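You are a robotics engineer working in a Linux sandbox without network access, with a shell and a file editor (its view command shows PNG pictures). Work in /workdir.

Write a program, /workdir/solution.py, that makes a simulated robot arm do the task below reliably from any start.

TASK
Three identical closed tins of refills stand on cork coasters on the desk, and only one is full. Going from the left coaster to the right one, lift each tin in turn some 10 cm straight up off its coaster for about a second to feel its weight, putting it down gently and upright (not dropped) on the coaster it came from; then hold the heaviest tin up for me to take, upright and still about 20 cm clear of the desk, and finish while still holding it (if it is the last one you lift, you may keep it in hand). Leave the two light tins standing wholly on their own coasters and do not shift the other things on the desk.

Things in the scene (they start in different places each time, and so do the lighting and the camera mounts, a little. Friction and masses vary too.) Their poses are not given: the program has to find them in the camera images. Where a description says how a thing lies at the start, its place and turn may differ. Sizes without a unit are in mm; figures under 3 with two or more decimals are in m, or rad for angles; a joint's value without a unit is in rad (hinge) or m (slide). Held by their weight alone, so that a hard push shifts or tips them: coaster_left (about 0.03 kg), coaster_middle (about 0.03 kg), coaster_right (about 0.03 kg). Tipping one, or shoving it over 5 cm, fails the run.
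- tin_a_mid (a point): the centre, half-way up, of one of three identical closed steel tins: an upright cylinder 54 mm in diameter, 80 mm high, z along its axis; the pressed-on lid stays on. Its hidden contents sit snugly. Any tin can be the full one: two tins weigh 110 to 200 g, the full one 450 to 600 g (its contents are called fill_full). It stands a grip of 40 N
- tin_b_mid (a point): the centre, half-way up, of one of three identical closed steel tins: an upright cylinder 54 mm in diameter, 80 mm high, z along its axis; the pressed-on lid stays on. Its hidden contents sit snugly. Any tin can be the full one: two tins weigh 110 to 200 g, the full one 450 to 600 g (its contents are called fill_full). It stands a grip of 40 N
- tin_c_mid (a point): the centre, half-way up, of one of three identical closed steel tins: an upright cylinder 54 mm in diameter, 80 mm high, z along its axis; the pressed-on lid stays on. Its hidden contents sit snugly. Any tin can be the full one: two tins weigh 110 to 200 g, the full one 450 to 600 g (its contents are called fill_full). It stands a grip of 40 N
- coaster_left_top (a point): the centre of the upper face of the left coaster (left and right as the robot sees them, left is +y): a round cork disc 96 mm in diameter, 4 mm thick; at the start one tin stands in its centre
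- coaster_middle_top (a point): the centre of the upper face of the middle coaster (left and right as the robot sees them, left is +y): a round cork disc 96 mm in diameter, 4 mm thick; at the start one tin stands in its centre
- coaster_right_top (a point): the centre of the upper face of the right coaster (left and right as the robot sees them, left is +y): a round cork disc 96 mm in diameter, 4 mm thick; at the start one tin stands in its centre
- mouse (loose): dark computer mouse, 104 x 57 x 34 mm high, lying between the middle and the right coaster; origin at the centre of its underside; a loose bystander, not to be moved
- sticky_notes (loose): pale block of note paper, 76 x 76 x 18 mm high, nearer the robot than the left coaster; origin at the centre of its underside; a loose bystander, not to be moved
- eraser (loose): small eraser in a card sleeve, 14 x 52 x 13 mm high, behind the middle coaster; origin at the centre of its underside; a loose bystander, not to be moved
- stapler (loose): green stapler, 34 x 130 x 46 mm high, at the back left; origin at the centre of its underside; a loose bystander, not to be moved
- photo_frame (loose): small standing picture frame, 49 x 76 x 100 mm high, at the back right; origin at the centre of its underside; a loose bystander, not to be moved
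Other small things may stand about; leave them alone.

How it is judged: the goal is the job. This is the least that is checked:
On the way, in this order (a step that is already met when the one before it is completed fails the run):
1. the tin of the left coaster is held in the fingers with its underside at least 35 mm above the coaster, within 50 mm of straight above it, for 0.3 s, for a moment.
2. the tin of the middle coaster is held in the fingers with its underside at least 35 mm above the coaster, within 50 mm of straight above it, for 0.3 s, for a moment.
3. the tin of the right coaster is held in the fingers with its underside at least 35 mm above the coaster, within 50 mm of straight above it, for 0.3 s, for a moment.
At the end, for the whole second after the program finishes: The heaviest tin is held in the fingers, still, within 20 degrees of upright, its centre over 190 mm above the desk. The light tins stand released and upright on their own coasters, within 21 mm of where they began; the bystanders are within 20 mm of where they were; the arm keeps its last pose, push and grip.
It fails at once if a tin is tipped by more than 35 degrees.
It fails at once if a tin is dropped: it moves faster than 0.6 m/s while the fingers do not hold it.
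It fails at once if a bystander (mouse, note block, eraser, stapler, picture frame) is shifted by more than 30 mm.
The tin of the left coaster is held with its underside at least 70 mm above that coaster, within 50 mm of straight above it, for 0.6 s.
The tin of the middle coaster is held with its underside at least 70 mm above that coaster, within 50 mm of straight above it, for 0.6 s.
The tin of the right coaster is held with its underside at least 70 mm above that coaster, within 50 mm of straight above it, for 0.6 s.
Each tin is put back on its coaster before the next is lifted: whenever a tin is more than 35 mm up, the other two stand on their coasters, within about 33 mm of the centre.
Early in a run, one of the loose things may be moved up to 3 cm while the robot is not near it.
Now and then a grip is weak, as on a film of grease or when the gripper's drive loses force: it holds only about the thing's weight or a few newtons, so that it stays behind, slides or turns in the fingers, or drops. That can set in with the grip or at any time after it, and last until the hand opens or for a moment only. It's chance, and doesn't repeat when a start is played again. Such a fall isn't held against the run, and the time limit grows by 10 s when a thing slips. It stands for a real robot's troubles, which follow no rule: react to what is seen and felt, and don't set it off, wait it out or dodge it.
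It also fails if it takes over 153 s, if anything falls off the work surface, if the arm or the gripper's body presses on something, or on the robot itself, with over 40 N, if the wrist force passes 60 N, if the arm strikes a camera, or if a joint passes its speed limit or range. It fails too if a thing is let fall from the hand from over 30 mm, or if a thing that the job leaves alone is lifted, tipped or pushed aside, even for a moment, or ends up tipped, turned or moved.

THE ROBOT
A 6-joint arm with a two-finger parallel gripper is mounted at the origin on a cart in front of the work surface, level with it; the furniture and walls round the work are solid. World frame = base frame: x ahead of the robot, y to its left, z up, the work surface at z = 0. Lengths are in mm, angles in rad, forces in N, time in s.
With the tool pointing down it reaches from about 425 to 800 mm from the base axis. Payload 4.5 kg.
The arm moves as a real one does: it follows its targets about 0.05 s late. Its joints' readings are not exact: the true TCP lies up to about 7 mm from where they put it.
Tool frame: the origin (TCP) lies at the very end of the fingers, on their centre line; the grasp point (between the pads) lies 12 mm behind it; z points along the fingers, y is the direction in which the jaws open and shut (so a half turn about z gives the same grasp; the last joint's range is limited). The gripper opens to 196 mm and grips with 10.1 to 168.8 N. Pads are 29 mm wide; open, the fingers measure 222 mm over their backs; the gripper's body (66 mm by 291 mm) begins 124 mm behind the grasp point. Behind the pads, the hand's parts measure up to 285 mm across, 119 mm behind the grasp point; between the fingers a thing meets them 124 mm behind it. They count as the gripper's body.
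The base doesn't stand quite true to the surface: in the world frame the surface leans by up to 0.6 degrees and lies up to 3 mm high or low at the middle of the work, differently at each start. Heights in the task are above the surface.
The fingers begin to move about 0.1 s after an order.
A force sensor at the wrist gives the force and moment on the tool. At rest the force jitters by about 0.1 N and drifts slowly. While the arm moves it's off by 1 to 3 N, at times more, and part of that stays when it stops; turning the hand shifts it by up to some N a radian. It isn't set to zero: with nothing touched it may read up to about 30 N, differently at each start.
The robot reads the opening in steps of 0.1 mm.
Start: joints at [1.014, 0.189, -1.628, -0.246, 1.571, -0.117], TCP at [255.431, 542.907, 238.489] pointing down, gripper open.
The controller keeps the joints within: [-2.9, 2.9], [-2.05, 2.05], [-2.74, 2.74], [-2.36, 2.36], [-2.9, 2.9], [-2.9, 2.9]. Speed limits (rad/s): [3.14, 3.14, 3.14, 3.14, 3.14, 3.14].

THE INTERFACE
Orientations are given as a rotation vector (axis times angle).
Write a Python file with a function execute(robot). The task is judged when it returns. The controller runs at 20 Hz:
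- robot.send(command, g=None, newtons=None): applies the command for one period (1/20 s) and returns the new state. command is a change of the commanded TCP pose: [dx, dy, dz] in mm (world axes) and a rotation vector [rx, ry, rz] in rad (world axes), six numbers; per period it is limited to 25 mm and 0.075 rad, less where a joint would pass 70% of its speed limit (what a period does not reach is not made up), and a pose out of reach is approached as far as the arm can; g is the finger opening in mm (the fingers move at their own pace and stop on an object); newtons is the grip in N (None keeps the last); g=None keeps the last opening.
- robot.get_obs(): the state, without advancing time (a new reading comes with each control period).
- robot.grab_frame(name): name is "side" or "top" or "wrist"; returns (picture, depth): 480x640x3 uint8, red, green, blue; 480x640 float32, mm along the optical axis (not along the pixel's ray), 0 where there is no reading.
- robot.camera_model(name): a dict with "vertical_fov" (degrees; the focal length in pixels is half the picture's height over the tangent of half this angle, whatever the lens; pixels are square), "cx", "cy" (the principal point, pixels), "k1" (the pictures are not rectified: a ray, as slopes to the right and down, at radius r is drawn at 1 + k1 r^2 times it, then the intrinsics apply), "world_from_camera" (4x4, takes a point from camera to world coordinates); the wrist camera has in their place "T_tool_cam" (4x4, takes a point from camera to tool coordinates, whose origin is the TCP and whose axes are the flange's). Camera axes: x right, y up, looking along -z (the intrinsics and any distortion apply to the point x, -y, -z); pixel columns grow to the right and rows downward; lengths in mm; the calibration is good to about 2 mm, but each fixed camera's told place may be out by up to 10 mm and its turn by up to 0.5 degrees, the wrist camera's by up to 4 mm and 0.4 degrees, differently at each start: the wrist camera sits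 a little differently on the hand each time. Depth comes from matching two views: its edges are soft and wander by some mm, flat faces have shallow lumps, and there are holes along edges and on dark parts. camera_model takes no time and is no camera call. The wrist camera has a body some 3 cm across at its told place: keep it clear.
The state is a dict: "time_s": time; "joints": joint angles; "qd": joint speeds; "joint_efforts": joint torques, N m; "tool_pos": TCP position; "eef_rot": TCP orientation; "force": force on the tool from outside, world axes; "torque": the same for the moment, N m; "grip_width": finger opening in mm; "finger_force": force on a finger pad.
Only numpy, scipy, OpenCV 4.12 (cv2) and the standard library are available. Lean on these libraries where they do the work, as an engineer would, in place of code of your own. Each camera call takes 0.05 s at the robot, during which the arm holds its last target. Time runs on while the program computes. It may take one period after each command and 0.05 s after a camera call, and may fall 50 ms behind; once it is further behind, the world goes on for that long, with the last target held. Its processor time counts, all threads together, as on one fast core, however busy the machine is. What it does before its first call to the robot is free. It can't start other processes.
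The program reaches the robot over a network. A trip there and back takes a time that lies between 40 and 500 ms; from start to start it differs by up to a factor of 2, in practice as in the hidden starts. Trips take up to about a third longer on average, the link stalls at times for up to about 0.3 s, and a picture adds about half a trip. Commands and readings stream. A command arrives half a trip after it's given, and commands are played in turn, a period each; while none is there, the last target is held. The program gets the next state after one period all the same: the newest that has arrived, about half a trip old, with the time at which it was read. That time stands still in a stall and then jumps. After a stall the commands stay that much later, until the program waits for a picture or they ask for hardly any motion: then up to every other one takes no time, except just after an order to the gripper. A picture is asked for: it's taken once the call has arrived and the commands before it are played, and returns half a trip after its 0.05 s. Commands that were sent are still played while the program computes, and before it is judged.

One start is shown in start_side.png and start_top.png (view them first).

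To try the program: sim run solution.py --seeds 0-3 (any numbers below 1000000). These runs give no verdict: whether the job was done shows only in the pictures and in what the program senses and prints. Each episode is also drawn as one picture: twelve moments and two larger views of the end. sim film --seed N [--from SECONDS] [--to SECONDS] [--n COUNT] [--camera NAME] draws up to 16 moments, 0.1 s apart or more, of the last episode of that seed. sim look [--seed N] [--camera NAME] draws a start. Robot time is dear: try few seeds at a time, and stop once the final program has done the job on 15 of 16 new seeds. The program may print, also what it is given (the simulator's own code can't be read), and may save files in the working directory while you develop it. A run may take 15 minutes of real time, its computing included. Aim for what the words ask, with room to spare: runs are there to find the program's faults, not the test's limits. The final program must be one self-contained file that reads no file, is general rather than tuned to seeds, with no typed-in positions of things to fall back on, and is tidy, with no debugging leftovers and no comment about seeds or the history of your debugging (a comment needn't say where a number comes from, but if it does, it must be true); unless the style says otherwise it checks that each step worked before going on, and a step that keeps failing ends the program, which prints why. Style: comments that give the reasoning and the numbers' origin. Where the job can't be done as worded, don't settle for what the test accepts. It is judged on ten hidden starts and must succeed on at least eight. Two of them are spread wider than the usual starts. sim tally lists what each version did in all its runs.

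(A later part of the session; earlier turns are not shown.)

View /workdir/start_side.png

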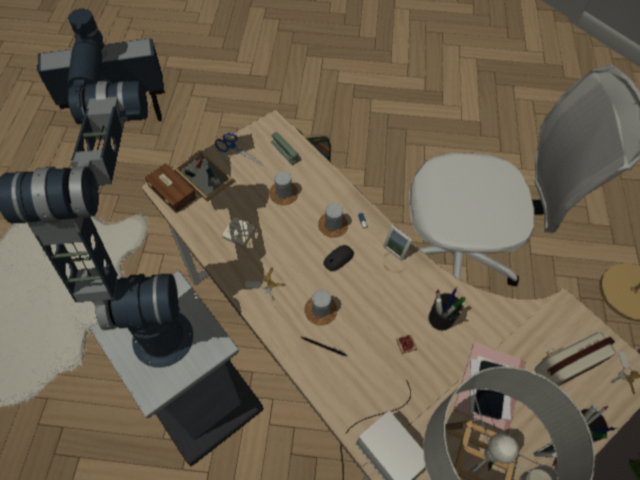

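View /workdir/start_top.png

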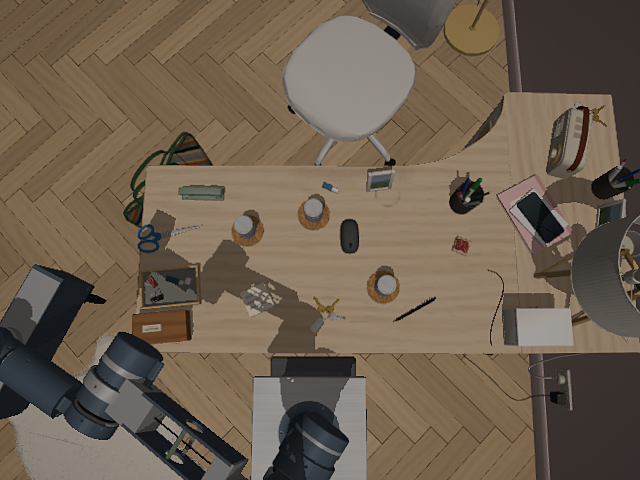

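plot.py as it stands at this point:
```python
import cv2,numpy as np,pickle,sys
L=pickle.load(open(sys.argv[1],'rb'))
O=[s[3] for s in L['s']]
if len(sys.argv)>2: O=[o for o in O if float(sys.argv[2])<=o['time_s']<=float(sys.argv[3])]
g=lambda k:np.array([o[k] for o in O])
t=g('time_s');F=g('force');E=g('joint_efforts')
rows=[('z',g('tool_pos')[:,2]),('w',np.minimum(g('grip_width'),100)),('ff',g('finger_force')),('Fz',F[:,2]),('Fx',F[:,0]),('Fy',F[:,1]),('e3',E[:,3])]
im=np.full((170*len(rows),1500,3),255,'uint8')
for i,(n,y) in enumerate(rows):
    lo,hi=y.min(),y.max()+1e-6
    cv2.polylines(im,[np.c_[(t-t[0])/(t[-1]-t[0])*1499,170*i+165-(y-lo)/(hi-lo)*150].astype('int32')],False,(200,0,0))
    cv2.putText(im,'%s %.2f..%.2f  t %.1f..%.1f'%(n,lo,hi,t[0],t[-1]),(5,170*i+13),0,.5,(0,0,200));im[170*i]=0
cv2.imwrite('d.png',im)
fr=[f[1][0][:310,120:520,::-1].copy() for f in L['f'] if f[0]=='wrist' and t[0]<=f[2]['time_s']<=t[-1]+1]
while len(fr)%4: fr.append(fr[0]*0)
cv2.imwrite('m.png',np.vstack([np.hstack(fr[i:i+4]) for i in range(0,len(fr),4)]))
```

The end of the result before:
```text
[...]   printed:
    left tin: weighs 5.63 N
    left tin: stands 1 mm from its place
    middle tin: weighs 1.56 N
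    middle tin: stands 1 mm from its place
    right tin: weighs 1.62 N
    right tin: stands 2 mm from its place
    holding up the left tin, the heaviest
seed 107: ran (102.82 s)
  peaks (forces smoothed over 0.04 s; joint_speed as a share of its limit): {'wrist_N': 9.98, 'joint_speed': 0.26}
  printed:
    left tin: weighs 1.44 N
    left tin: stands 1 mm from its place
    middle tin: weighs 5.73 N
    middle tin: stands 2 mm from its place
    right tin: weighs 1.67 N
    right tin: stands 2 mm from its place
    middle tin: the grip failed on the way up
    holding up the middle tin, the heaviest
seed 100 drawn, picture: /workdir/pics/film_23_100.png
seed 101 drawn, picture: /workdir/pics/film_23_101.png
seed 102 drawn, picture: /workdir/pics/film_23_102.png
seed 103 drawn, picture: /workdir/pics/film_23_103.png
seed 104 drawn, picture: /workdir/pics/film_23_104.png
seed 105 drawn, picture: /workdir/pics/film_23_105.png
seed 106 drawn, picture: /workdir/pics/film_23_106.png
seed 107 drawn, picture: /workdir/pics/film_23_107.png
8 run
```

```bash
cd /workdir; python3 - <<'E'
import pickle,numpy as np,glob
for f in glob.glob('logs/*.pkl'):
    O=[x[3] for x in pickle.load(open(f,'rb'))['s']];F=np.array([o['finger_force'] for o in O])
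    print(f,[ (round(F[i-1],1),round(F[i:i+40].min(),1)) for i in range(1,len(F)) if F[i]>17.5>=F[i-1]])
E
python3 plot.py logs/262500.pkl 6 24; sim film --seed 101 --from 34 --to 57 --n 16 --camera wrist;  ls -t pics | head -1 | xargs -I{} cp pics/{} m.png
```

View /workdir/d.png

View /workdir/m.png

```text
logs/274296.pkl [(np.float64(0.0), np.float64(25.0)), (np.float64(10.7), np.float64(25.0)), (np.float64(0.5), np.float64(25.0)), (np.float64(1.0), np.float64(25.0))]
logs/281240.pkl [(np.float64(0.2), np.float64(25.0)), (np.float64(0.0), np.float64(24.8)), (np.float64(0.3), np.float64(25.0)), (np.float64(0.0), np.float64(24.8))]
logs/252473.pkl [(np.float64(0.3), np.float64(19.1)), (np.float64(1.0), np.float64(25.0)), (np.float64(10.5), np.float64(25.0)), (np.float64(0.9), np.float64(25.0))]
logs/262500.pkl [(np.float64(0.7), np.float64(4.8)), (np.float64(4.8), np.float64(25.0)), (np.float64(1.0), np.float64(25.0)), (np.float64(0.0), np.float64(25.0)), (np.float64(1.1), np.float64(25.0)), (np.float64(9.9), np.float64(25.0)), (np.float64(1.7), np.float64(25.0))]
logs/323741.pkl [(np.float64(0.0), np.float64(0.0)), (np.float64(13.0), np.float64(25.0)), (np.float64(0.0), np.float64(25.0)), (np.float64(0.3), np.float64(25.0)), (np.float64(0.0), np.float64(0.0)), (np.float64(1.9), np.float64(25.0))]
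logs/274785.pkl [(np.float64(0.0), np.float64(25.0))]
logs/268311.pkl [(np.float64(1.6), np.float64(25.0)), (np.float64(0.0), np.float64(25.0)), (np.float64(14.2), np.float64(25.0)), (np.float64(0.0), np.float64(25.0))]
picture: /workdir/pics/part_2_101.png
```

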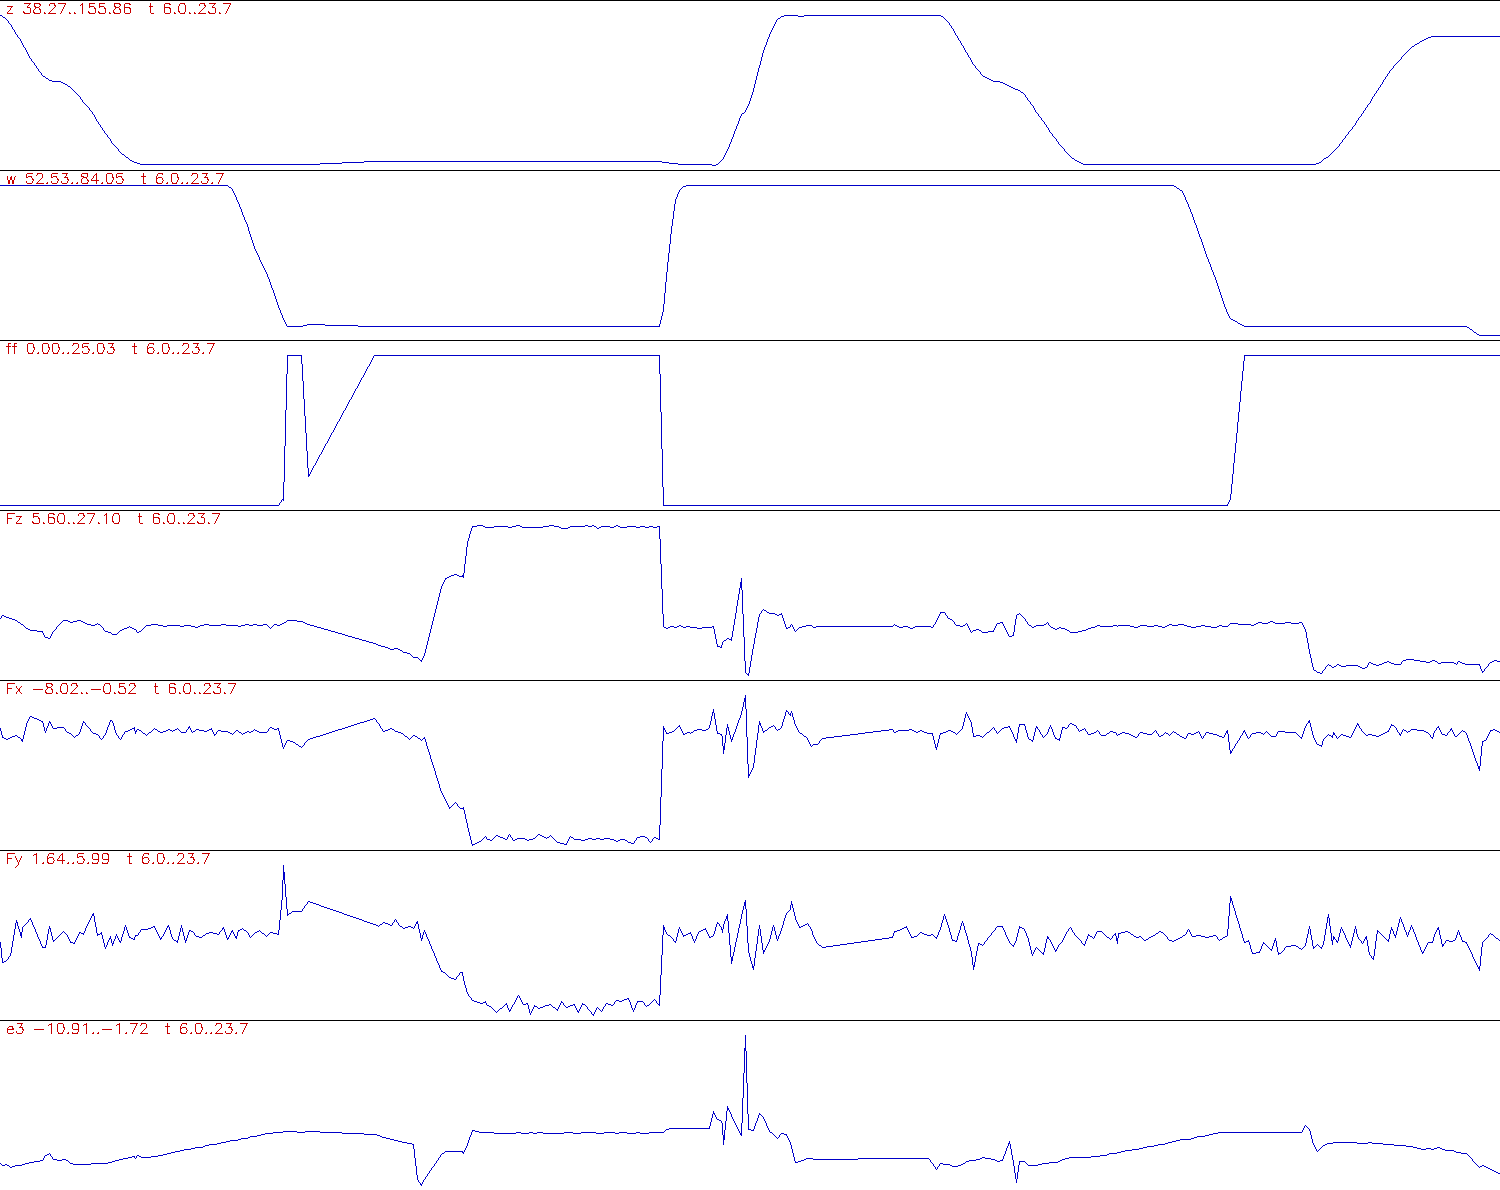

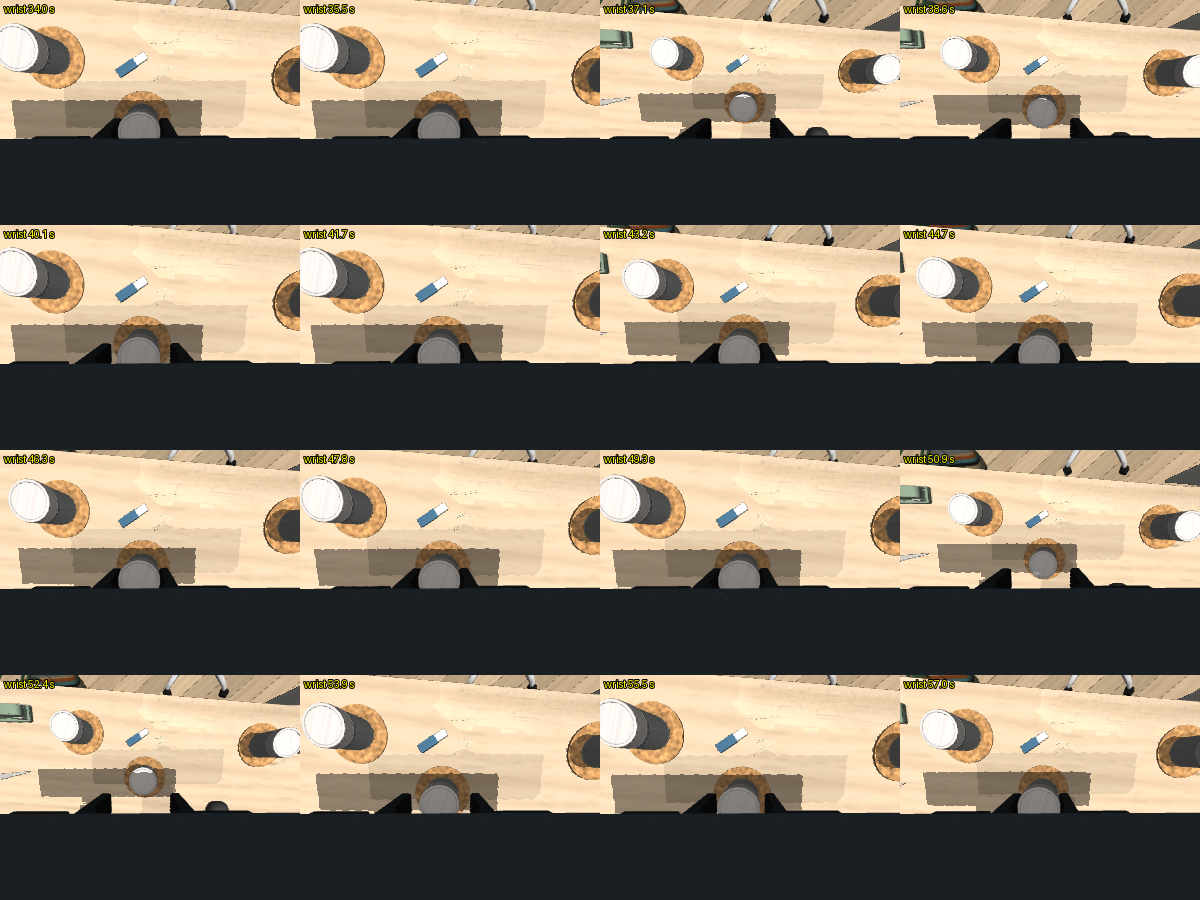

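```bash
cd /workdir; sim run solution.py --seeds 108-115; python3 - <<'E'
import cv2,glob,numpy as np
for k,n in ((100,'d.png'),(108,'m.png')):
    im=[cv2.resize(cv2.imread(glob.glob(f'pics/film_*_{s}.png')[0])[675:],None,fx=.75,fy=.75,interpolation=cv2.INTER_AREA) for s in range(k,k+8)]
    cv2.imwrite(n,np.vstack([np.hstack(im[i:i+2]) for i in range(0,8,2)]))
E
```

View /workdir/d.png

View /workdir/m.png

```text
seed 108: ran (89.48 s)
  peaks (forces smoothed over 0.04 s; joint_speed as a share of its limit): {'wrist_N': 7.87, 'joint_speed': 0.28}
  printed:
    left tin: weighs 5.29 N
    left tin: stands 2 mm from its place
    middle tin: weighs 1.39 N
    middle tin: stands 1 mm from its place
    right tin: weighs 1.65 N
    right tin: stands 1 mm from its place
    holding up the left tin, the heaviest
seed 109: ran (99.13 s)
  peaks (forces smoothed over 0.04 s; joint_speed as a share of its limit): {'wrist_N': 20.85, 'joint_speed': 0.3}
  printed:
    left tin: weighs 4.82 N
    left tin: stands 2 mm from its place
    middle tin: weighs 1.93 N
    middle tin: stands 1 mm from its place
    right tin: weighs 1.67 N
    right tin: stands 1 mm from its place
    holding up the left tin, the heaviest
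seed 110: ran (59.06 s)
  peaks (forces smoothed over 0.04 s; joint_speed as a share of its limit): {'wrist_N': 6.56, 'joint_speed': 0.3}
  printed:
    left tin: weighs 1.80 N
    left tin: stands 1 mm from its place
    middle tin: weighs 2.00 N
    middle tin: stands 1 mm from its place
    right tin: weighs 5.62 N
    holding up the right tin, the heaviest
seed 111: ran (78.14 s)
  peaks (forces smoothed over 0.04 s; joint_speed as a share of its limit): {'wrist_N': 10.11, 'joint_speed': 0.38}
  printed:
    left tin: weighs 1.70 N
    left tin: stands 1 mm from its place
    middle tin: weighs 4.90 N
    middle tin: stands 2 mm from its place
    right tin: weighs 1.64 N
    right tin: stands 1 mm from its place
    holding up the middle tin, the heaviest
seed 112: ran (60.23 s)
  peaks (forces smoothed over 0.04 s; joint_speed as a share of its limit): {'wrist_N': 5.98, 'joint_speed': 0.3}
  printed:
    left tin: weighs 1.62 N
    left tin: stands 0 mm from its place
    middle tin: weighs 1.54 N
    middle tin: stands 1 mm from its place
    right tin: weighs 5.07 N
    holding up the right tin, the heaviest
seed 113: ran (82.06 s)
  peaks (forces smoothed over 0.04 s; joint_speed as a share of its limit): {'wrist_N': 14.22, 'joint_speed': 0.26}
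  printed:
    left tin: weighs 5.51 N
    left tin: stands 2 mm from its place
    middle tin: weighs 1.78 N
    middle tin: stands 1 mm from its place
    right tin: weighs 1.41 N
    right tin: stands 1 mm from its place
    holding up the left tin, the heaviest
seed 114: ran (78.99 s)
  peaks (forces smoothed over 0.04 s; joint_speed as a share of its limit): {'wrist_N': 6.11, 'joint_speed': 0.29}
  printed:
    left tin: weighs 1.36 N
    left tin: stands 1 mm from its place
    middle tin: weighs 4.89 N
    middle tin: stands 1 mm from its place
    right tin: weighs 1.55 N
    right tin: stands 1 mm from its place
    holding up the middle tin, the heaviest
seed 115: ran (74.49 s)
  peaks (forces smoothed over 0.04 s; joint_speed as a share of its limit): {'wrist_N': 15.19, 'joint_speed': 0.27}
  printed:
    left tin: the grip failed on the way up
    left tin: weighs 1.72 N
    left tin: stands 4 mm from its place
    middle tin: weighs 1.73 N
    middle tin: stands 1 mm from its place
    right tin: weighs 5.95 N
    holding up the right tin, the heaviest
seed 108 drawn, picture: /workdir/pics/film_31_108.png
seed 109 drawn, picture: /workdir/pics/film_31_109.png
seed 110 drawn, picture: /workdir/pics/film_31_110.png
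seed 111 drawn, picture: /workdir/pics/film_31_111.png
seed 112 drawn, picture: /workdir/pics/film_31_112.png
seed 113 drawn, picture: /workdir/pics/film_31_113.png
seed 114 drawn, picture: /workdir/pics/film_31_114.png
seed 115 drawn, picture: /workdir/pics/film_31_115.png
8 run
```

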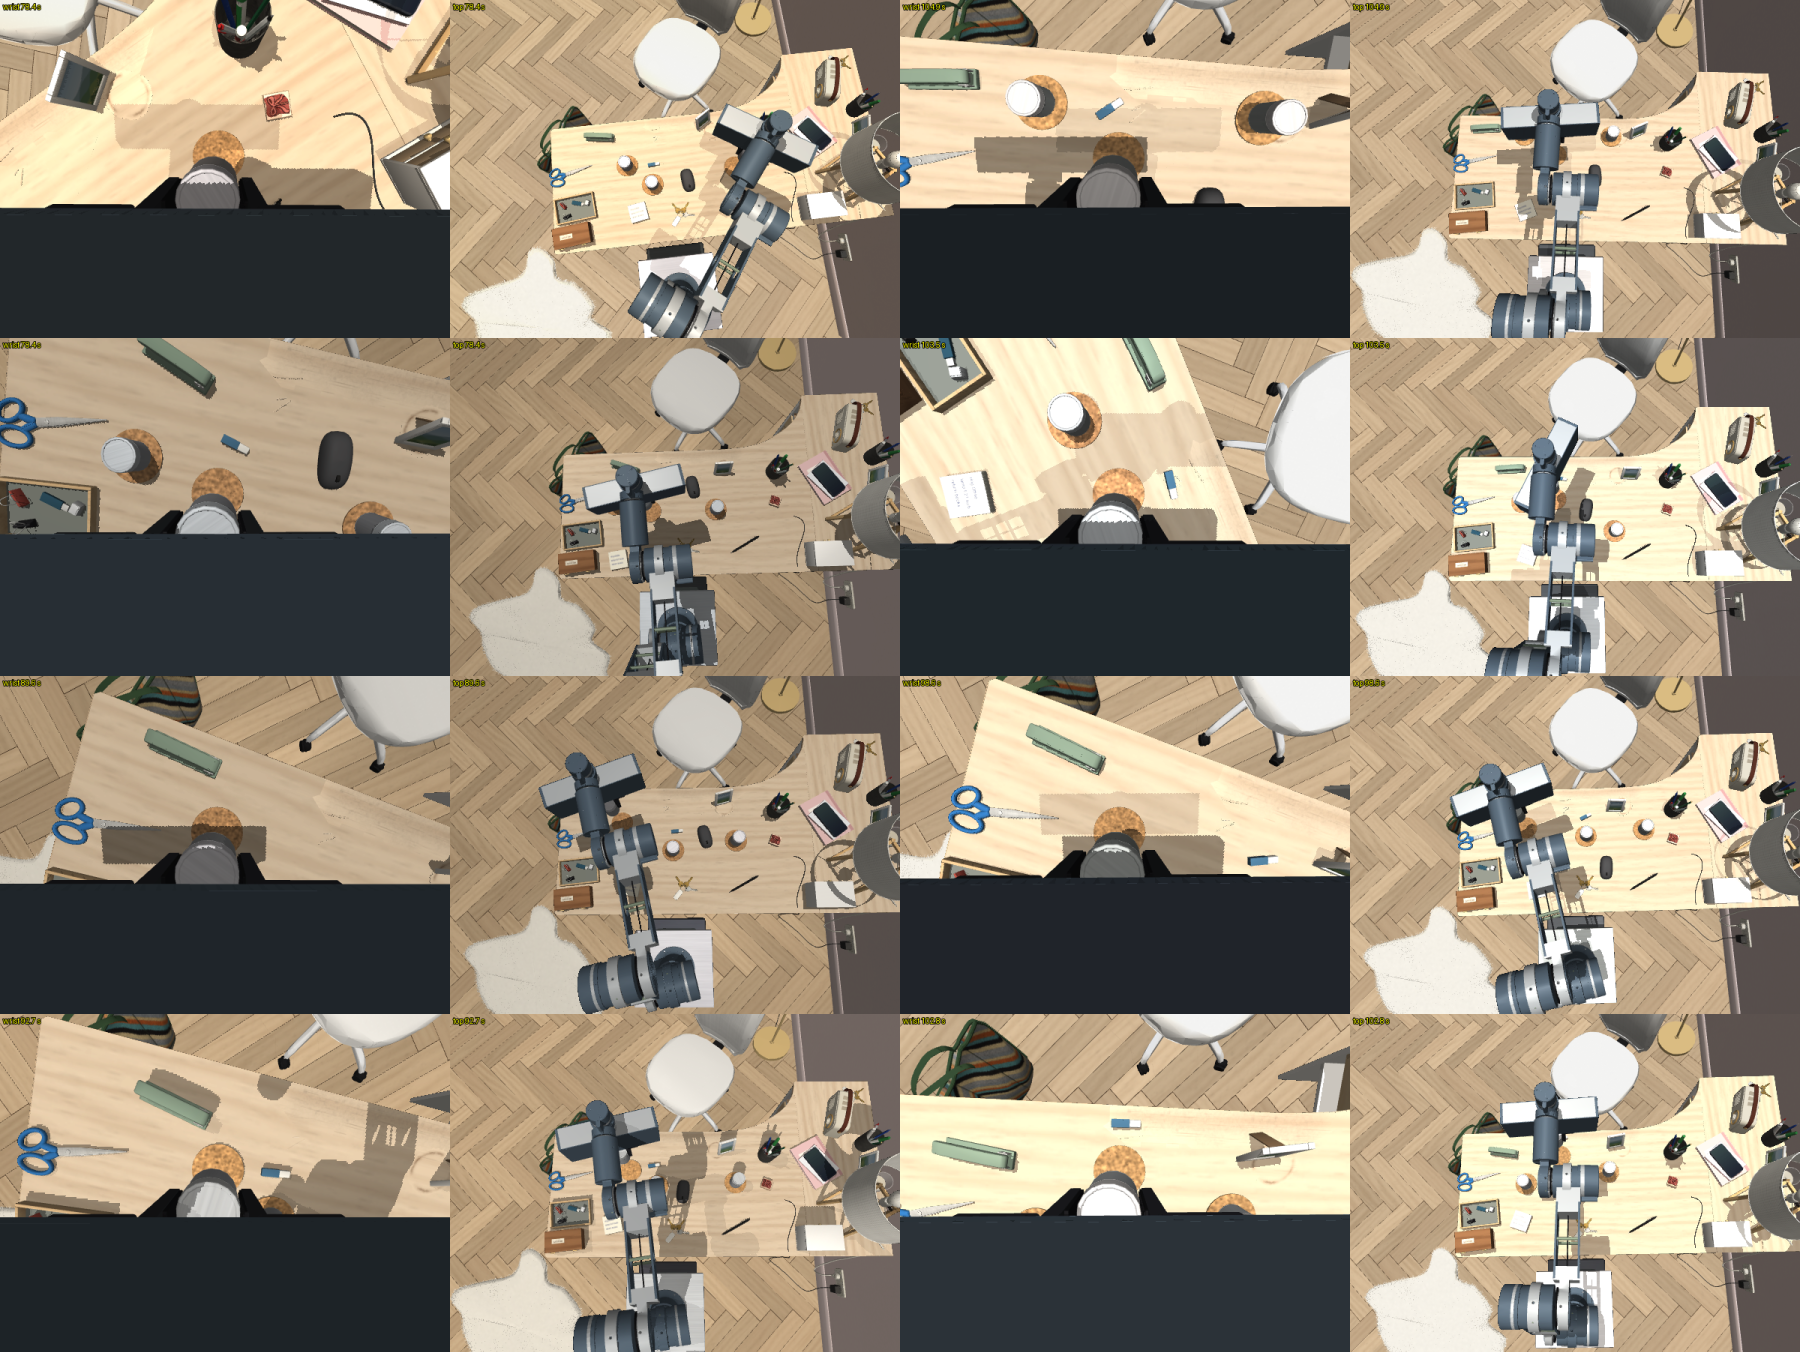

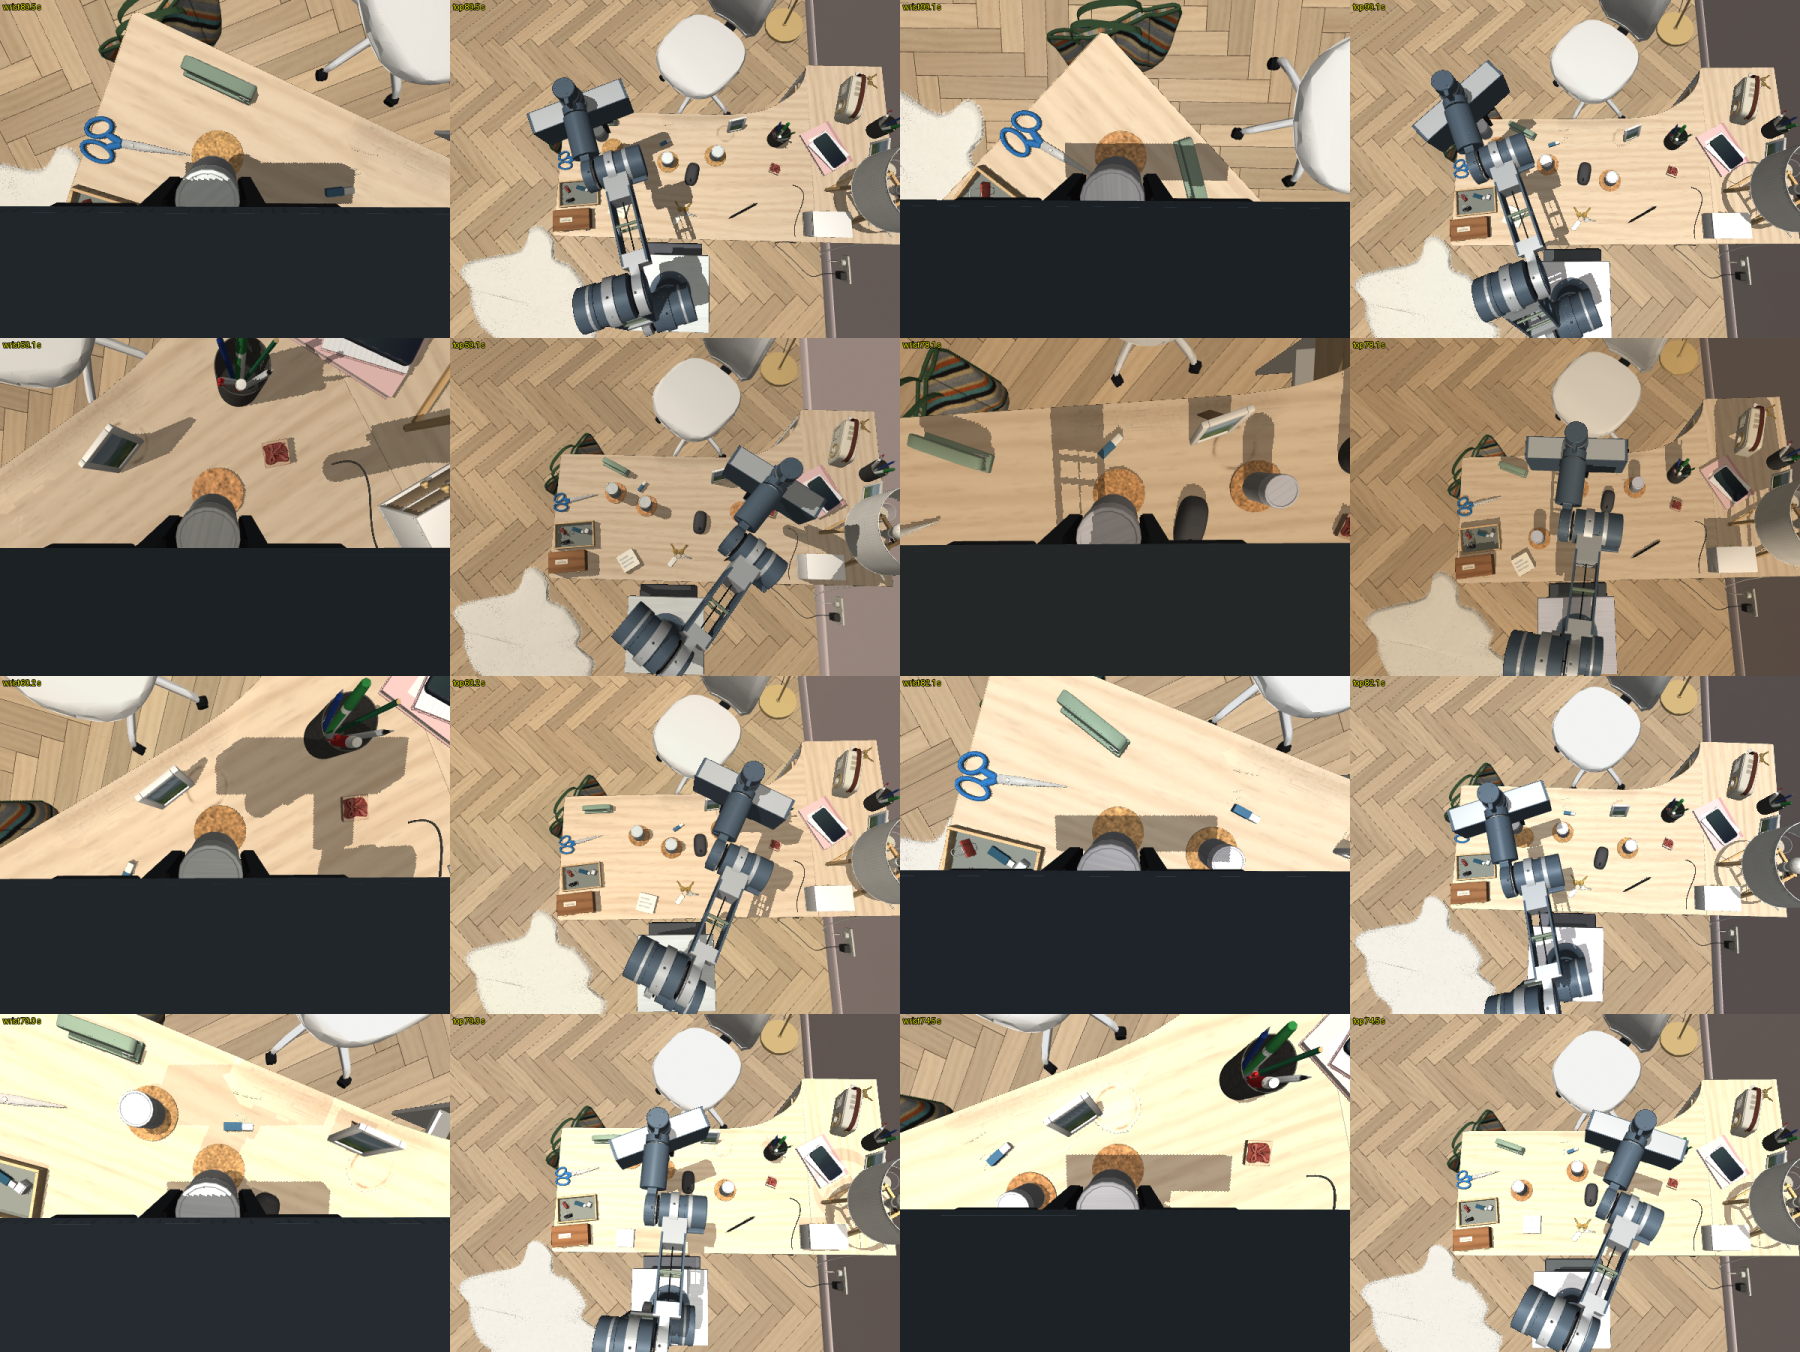

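```bash
cd /workdir; rm -rf probe* p2.py p3.py t1.py dev.py inj.py off.py plot.py wrap.txt logs d.png m.png __pycache__; sim tally; ls; grep -nE "seed|pickle|open\(" solution.py
```

```text
version 1, probe.py: 1 runs, on seeds 0; peak wrist force 0 N, highest fall 0 mm, largest shift of a thing to be left alone 0 mm
version 2, dev.py: 1 runs, on seeds 0; peak wrist force 10 N, highest fall 1 mm, largest shift of a thing to be left alone 1 mm
version 3, dev.py: 4 runs, on seeds 2-5; peak wrist force 21 N, highest fall 2 mm, largest shift of a thing to be left alone 1 mm
version 4, p3.py: 1 runs, on seeds 5; peak wrist force 47 N, highest fall 0 mm, largest shift of a thing to be left alone 0 mm
version 5, dev.py: 6 runs, on seeds 6-11; peak wrist force 17 N, highest fall 1 mm, largest shift of a thing to be left alone 1 mm
version 6, inj.py: 2 runs, on seeds 6,8; peak wrist force 16 N, highest fall 145 mm, largest shift of a thing to be left alone 135 mm
version 7, solution.py as it stands: 16 runs, on seeds 100-115; peak wrist force 21 N, highest fall 1 mm, largest shift of a thing to be left alone 4 mm
pics
solution.py
start_side.png
start_top.png
```

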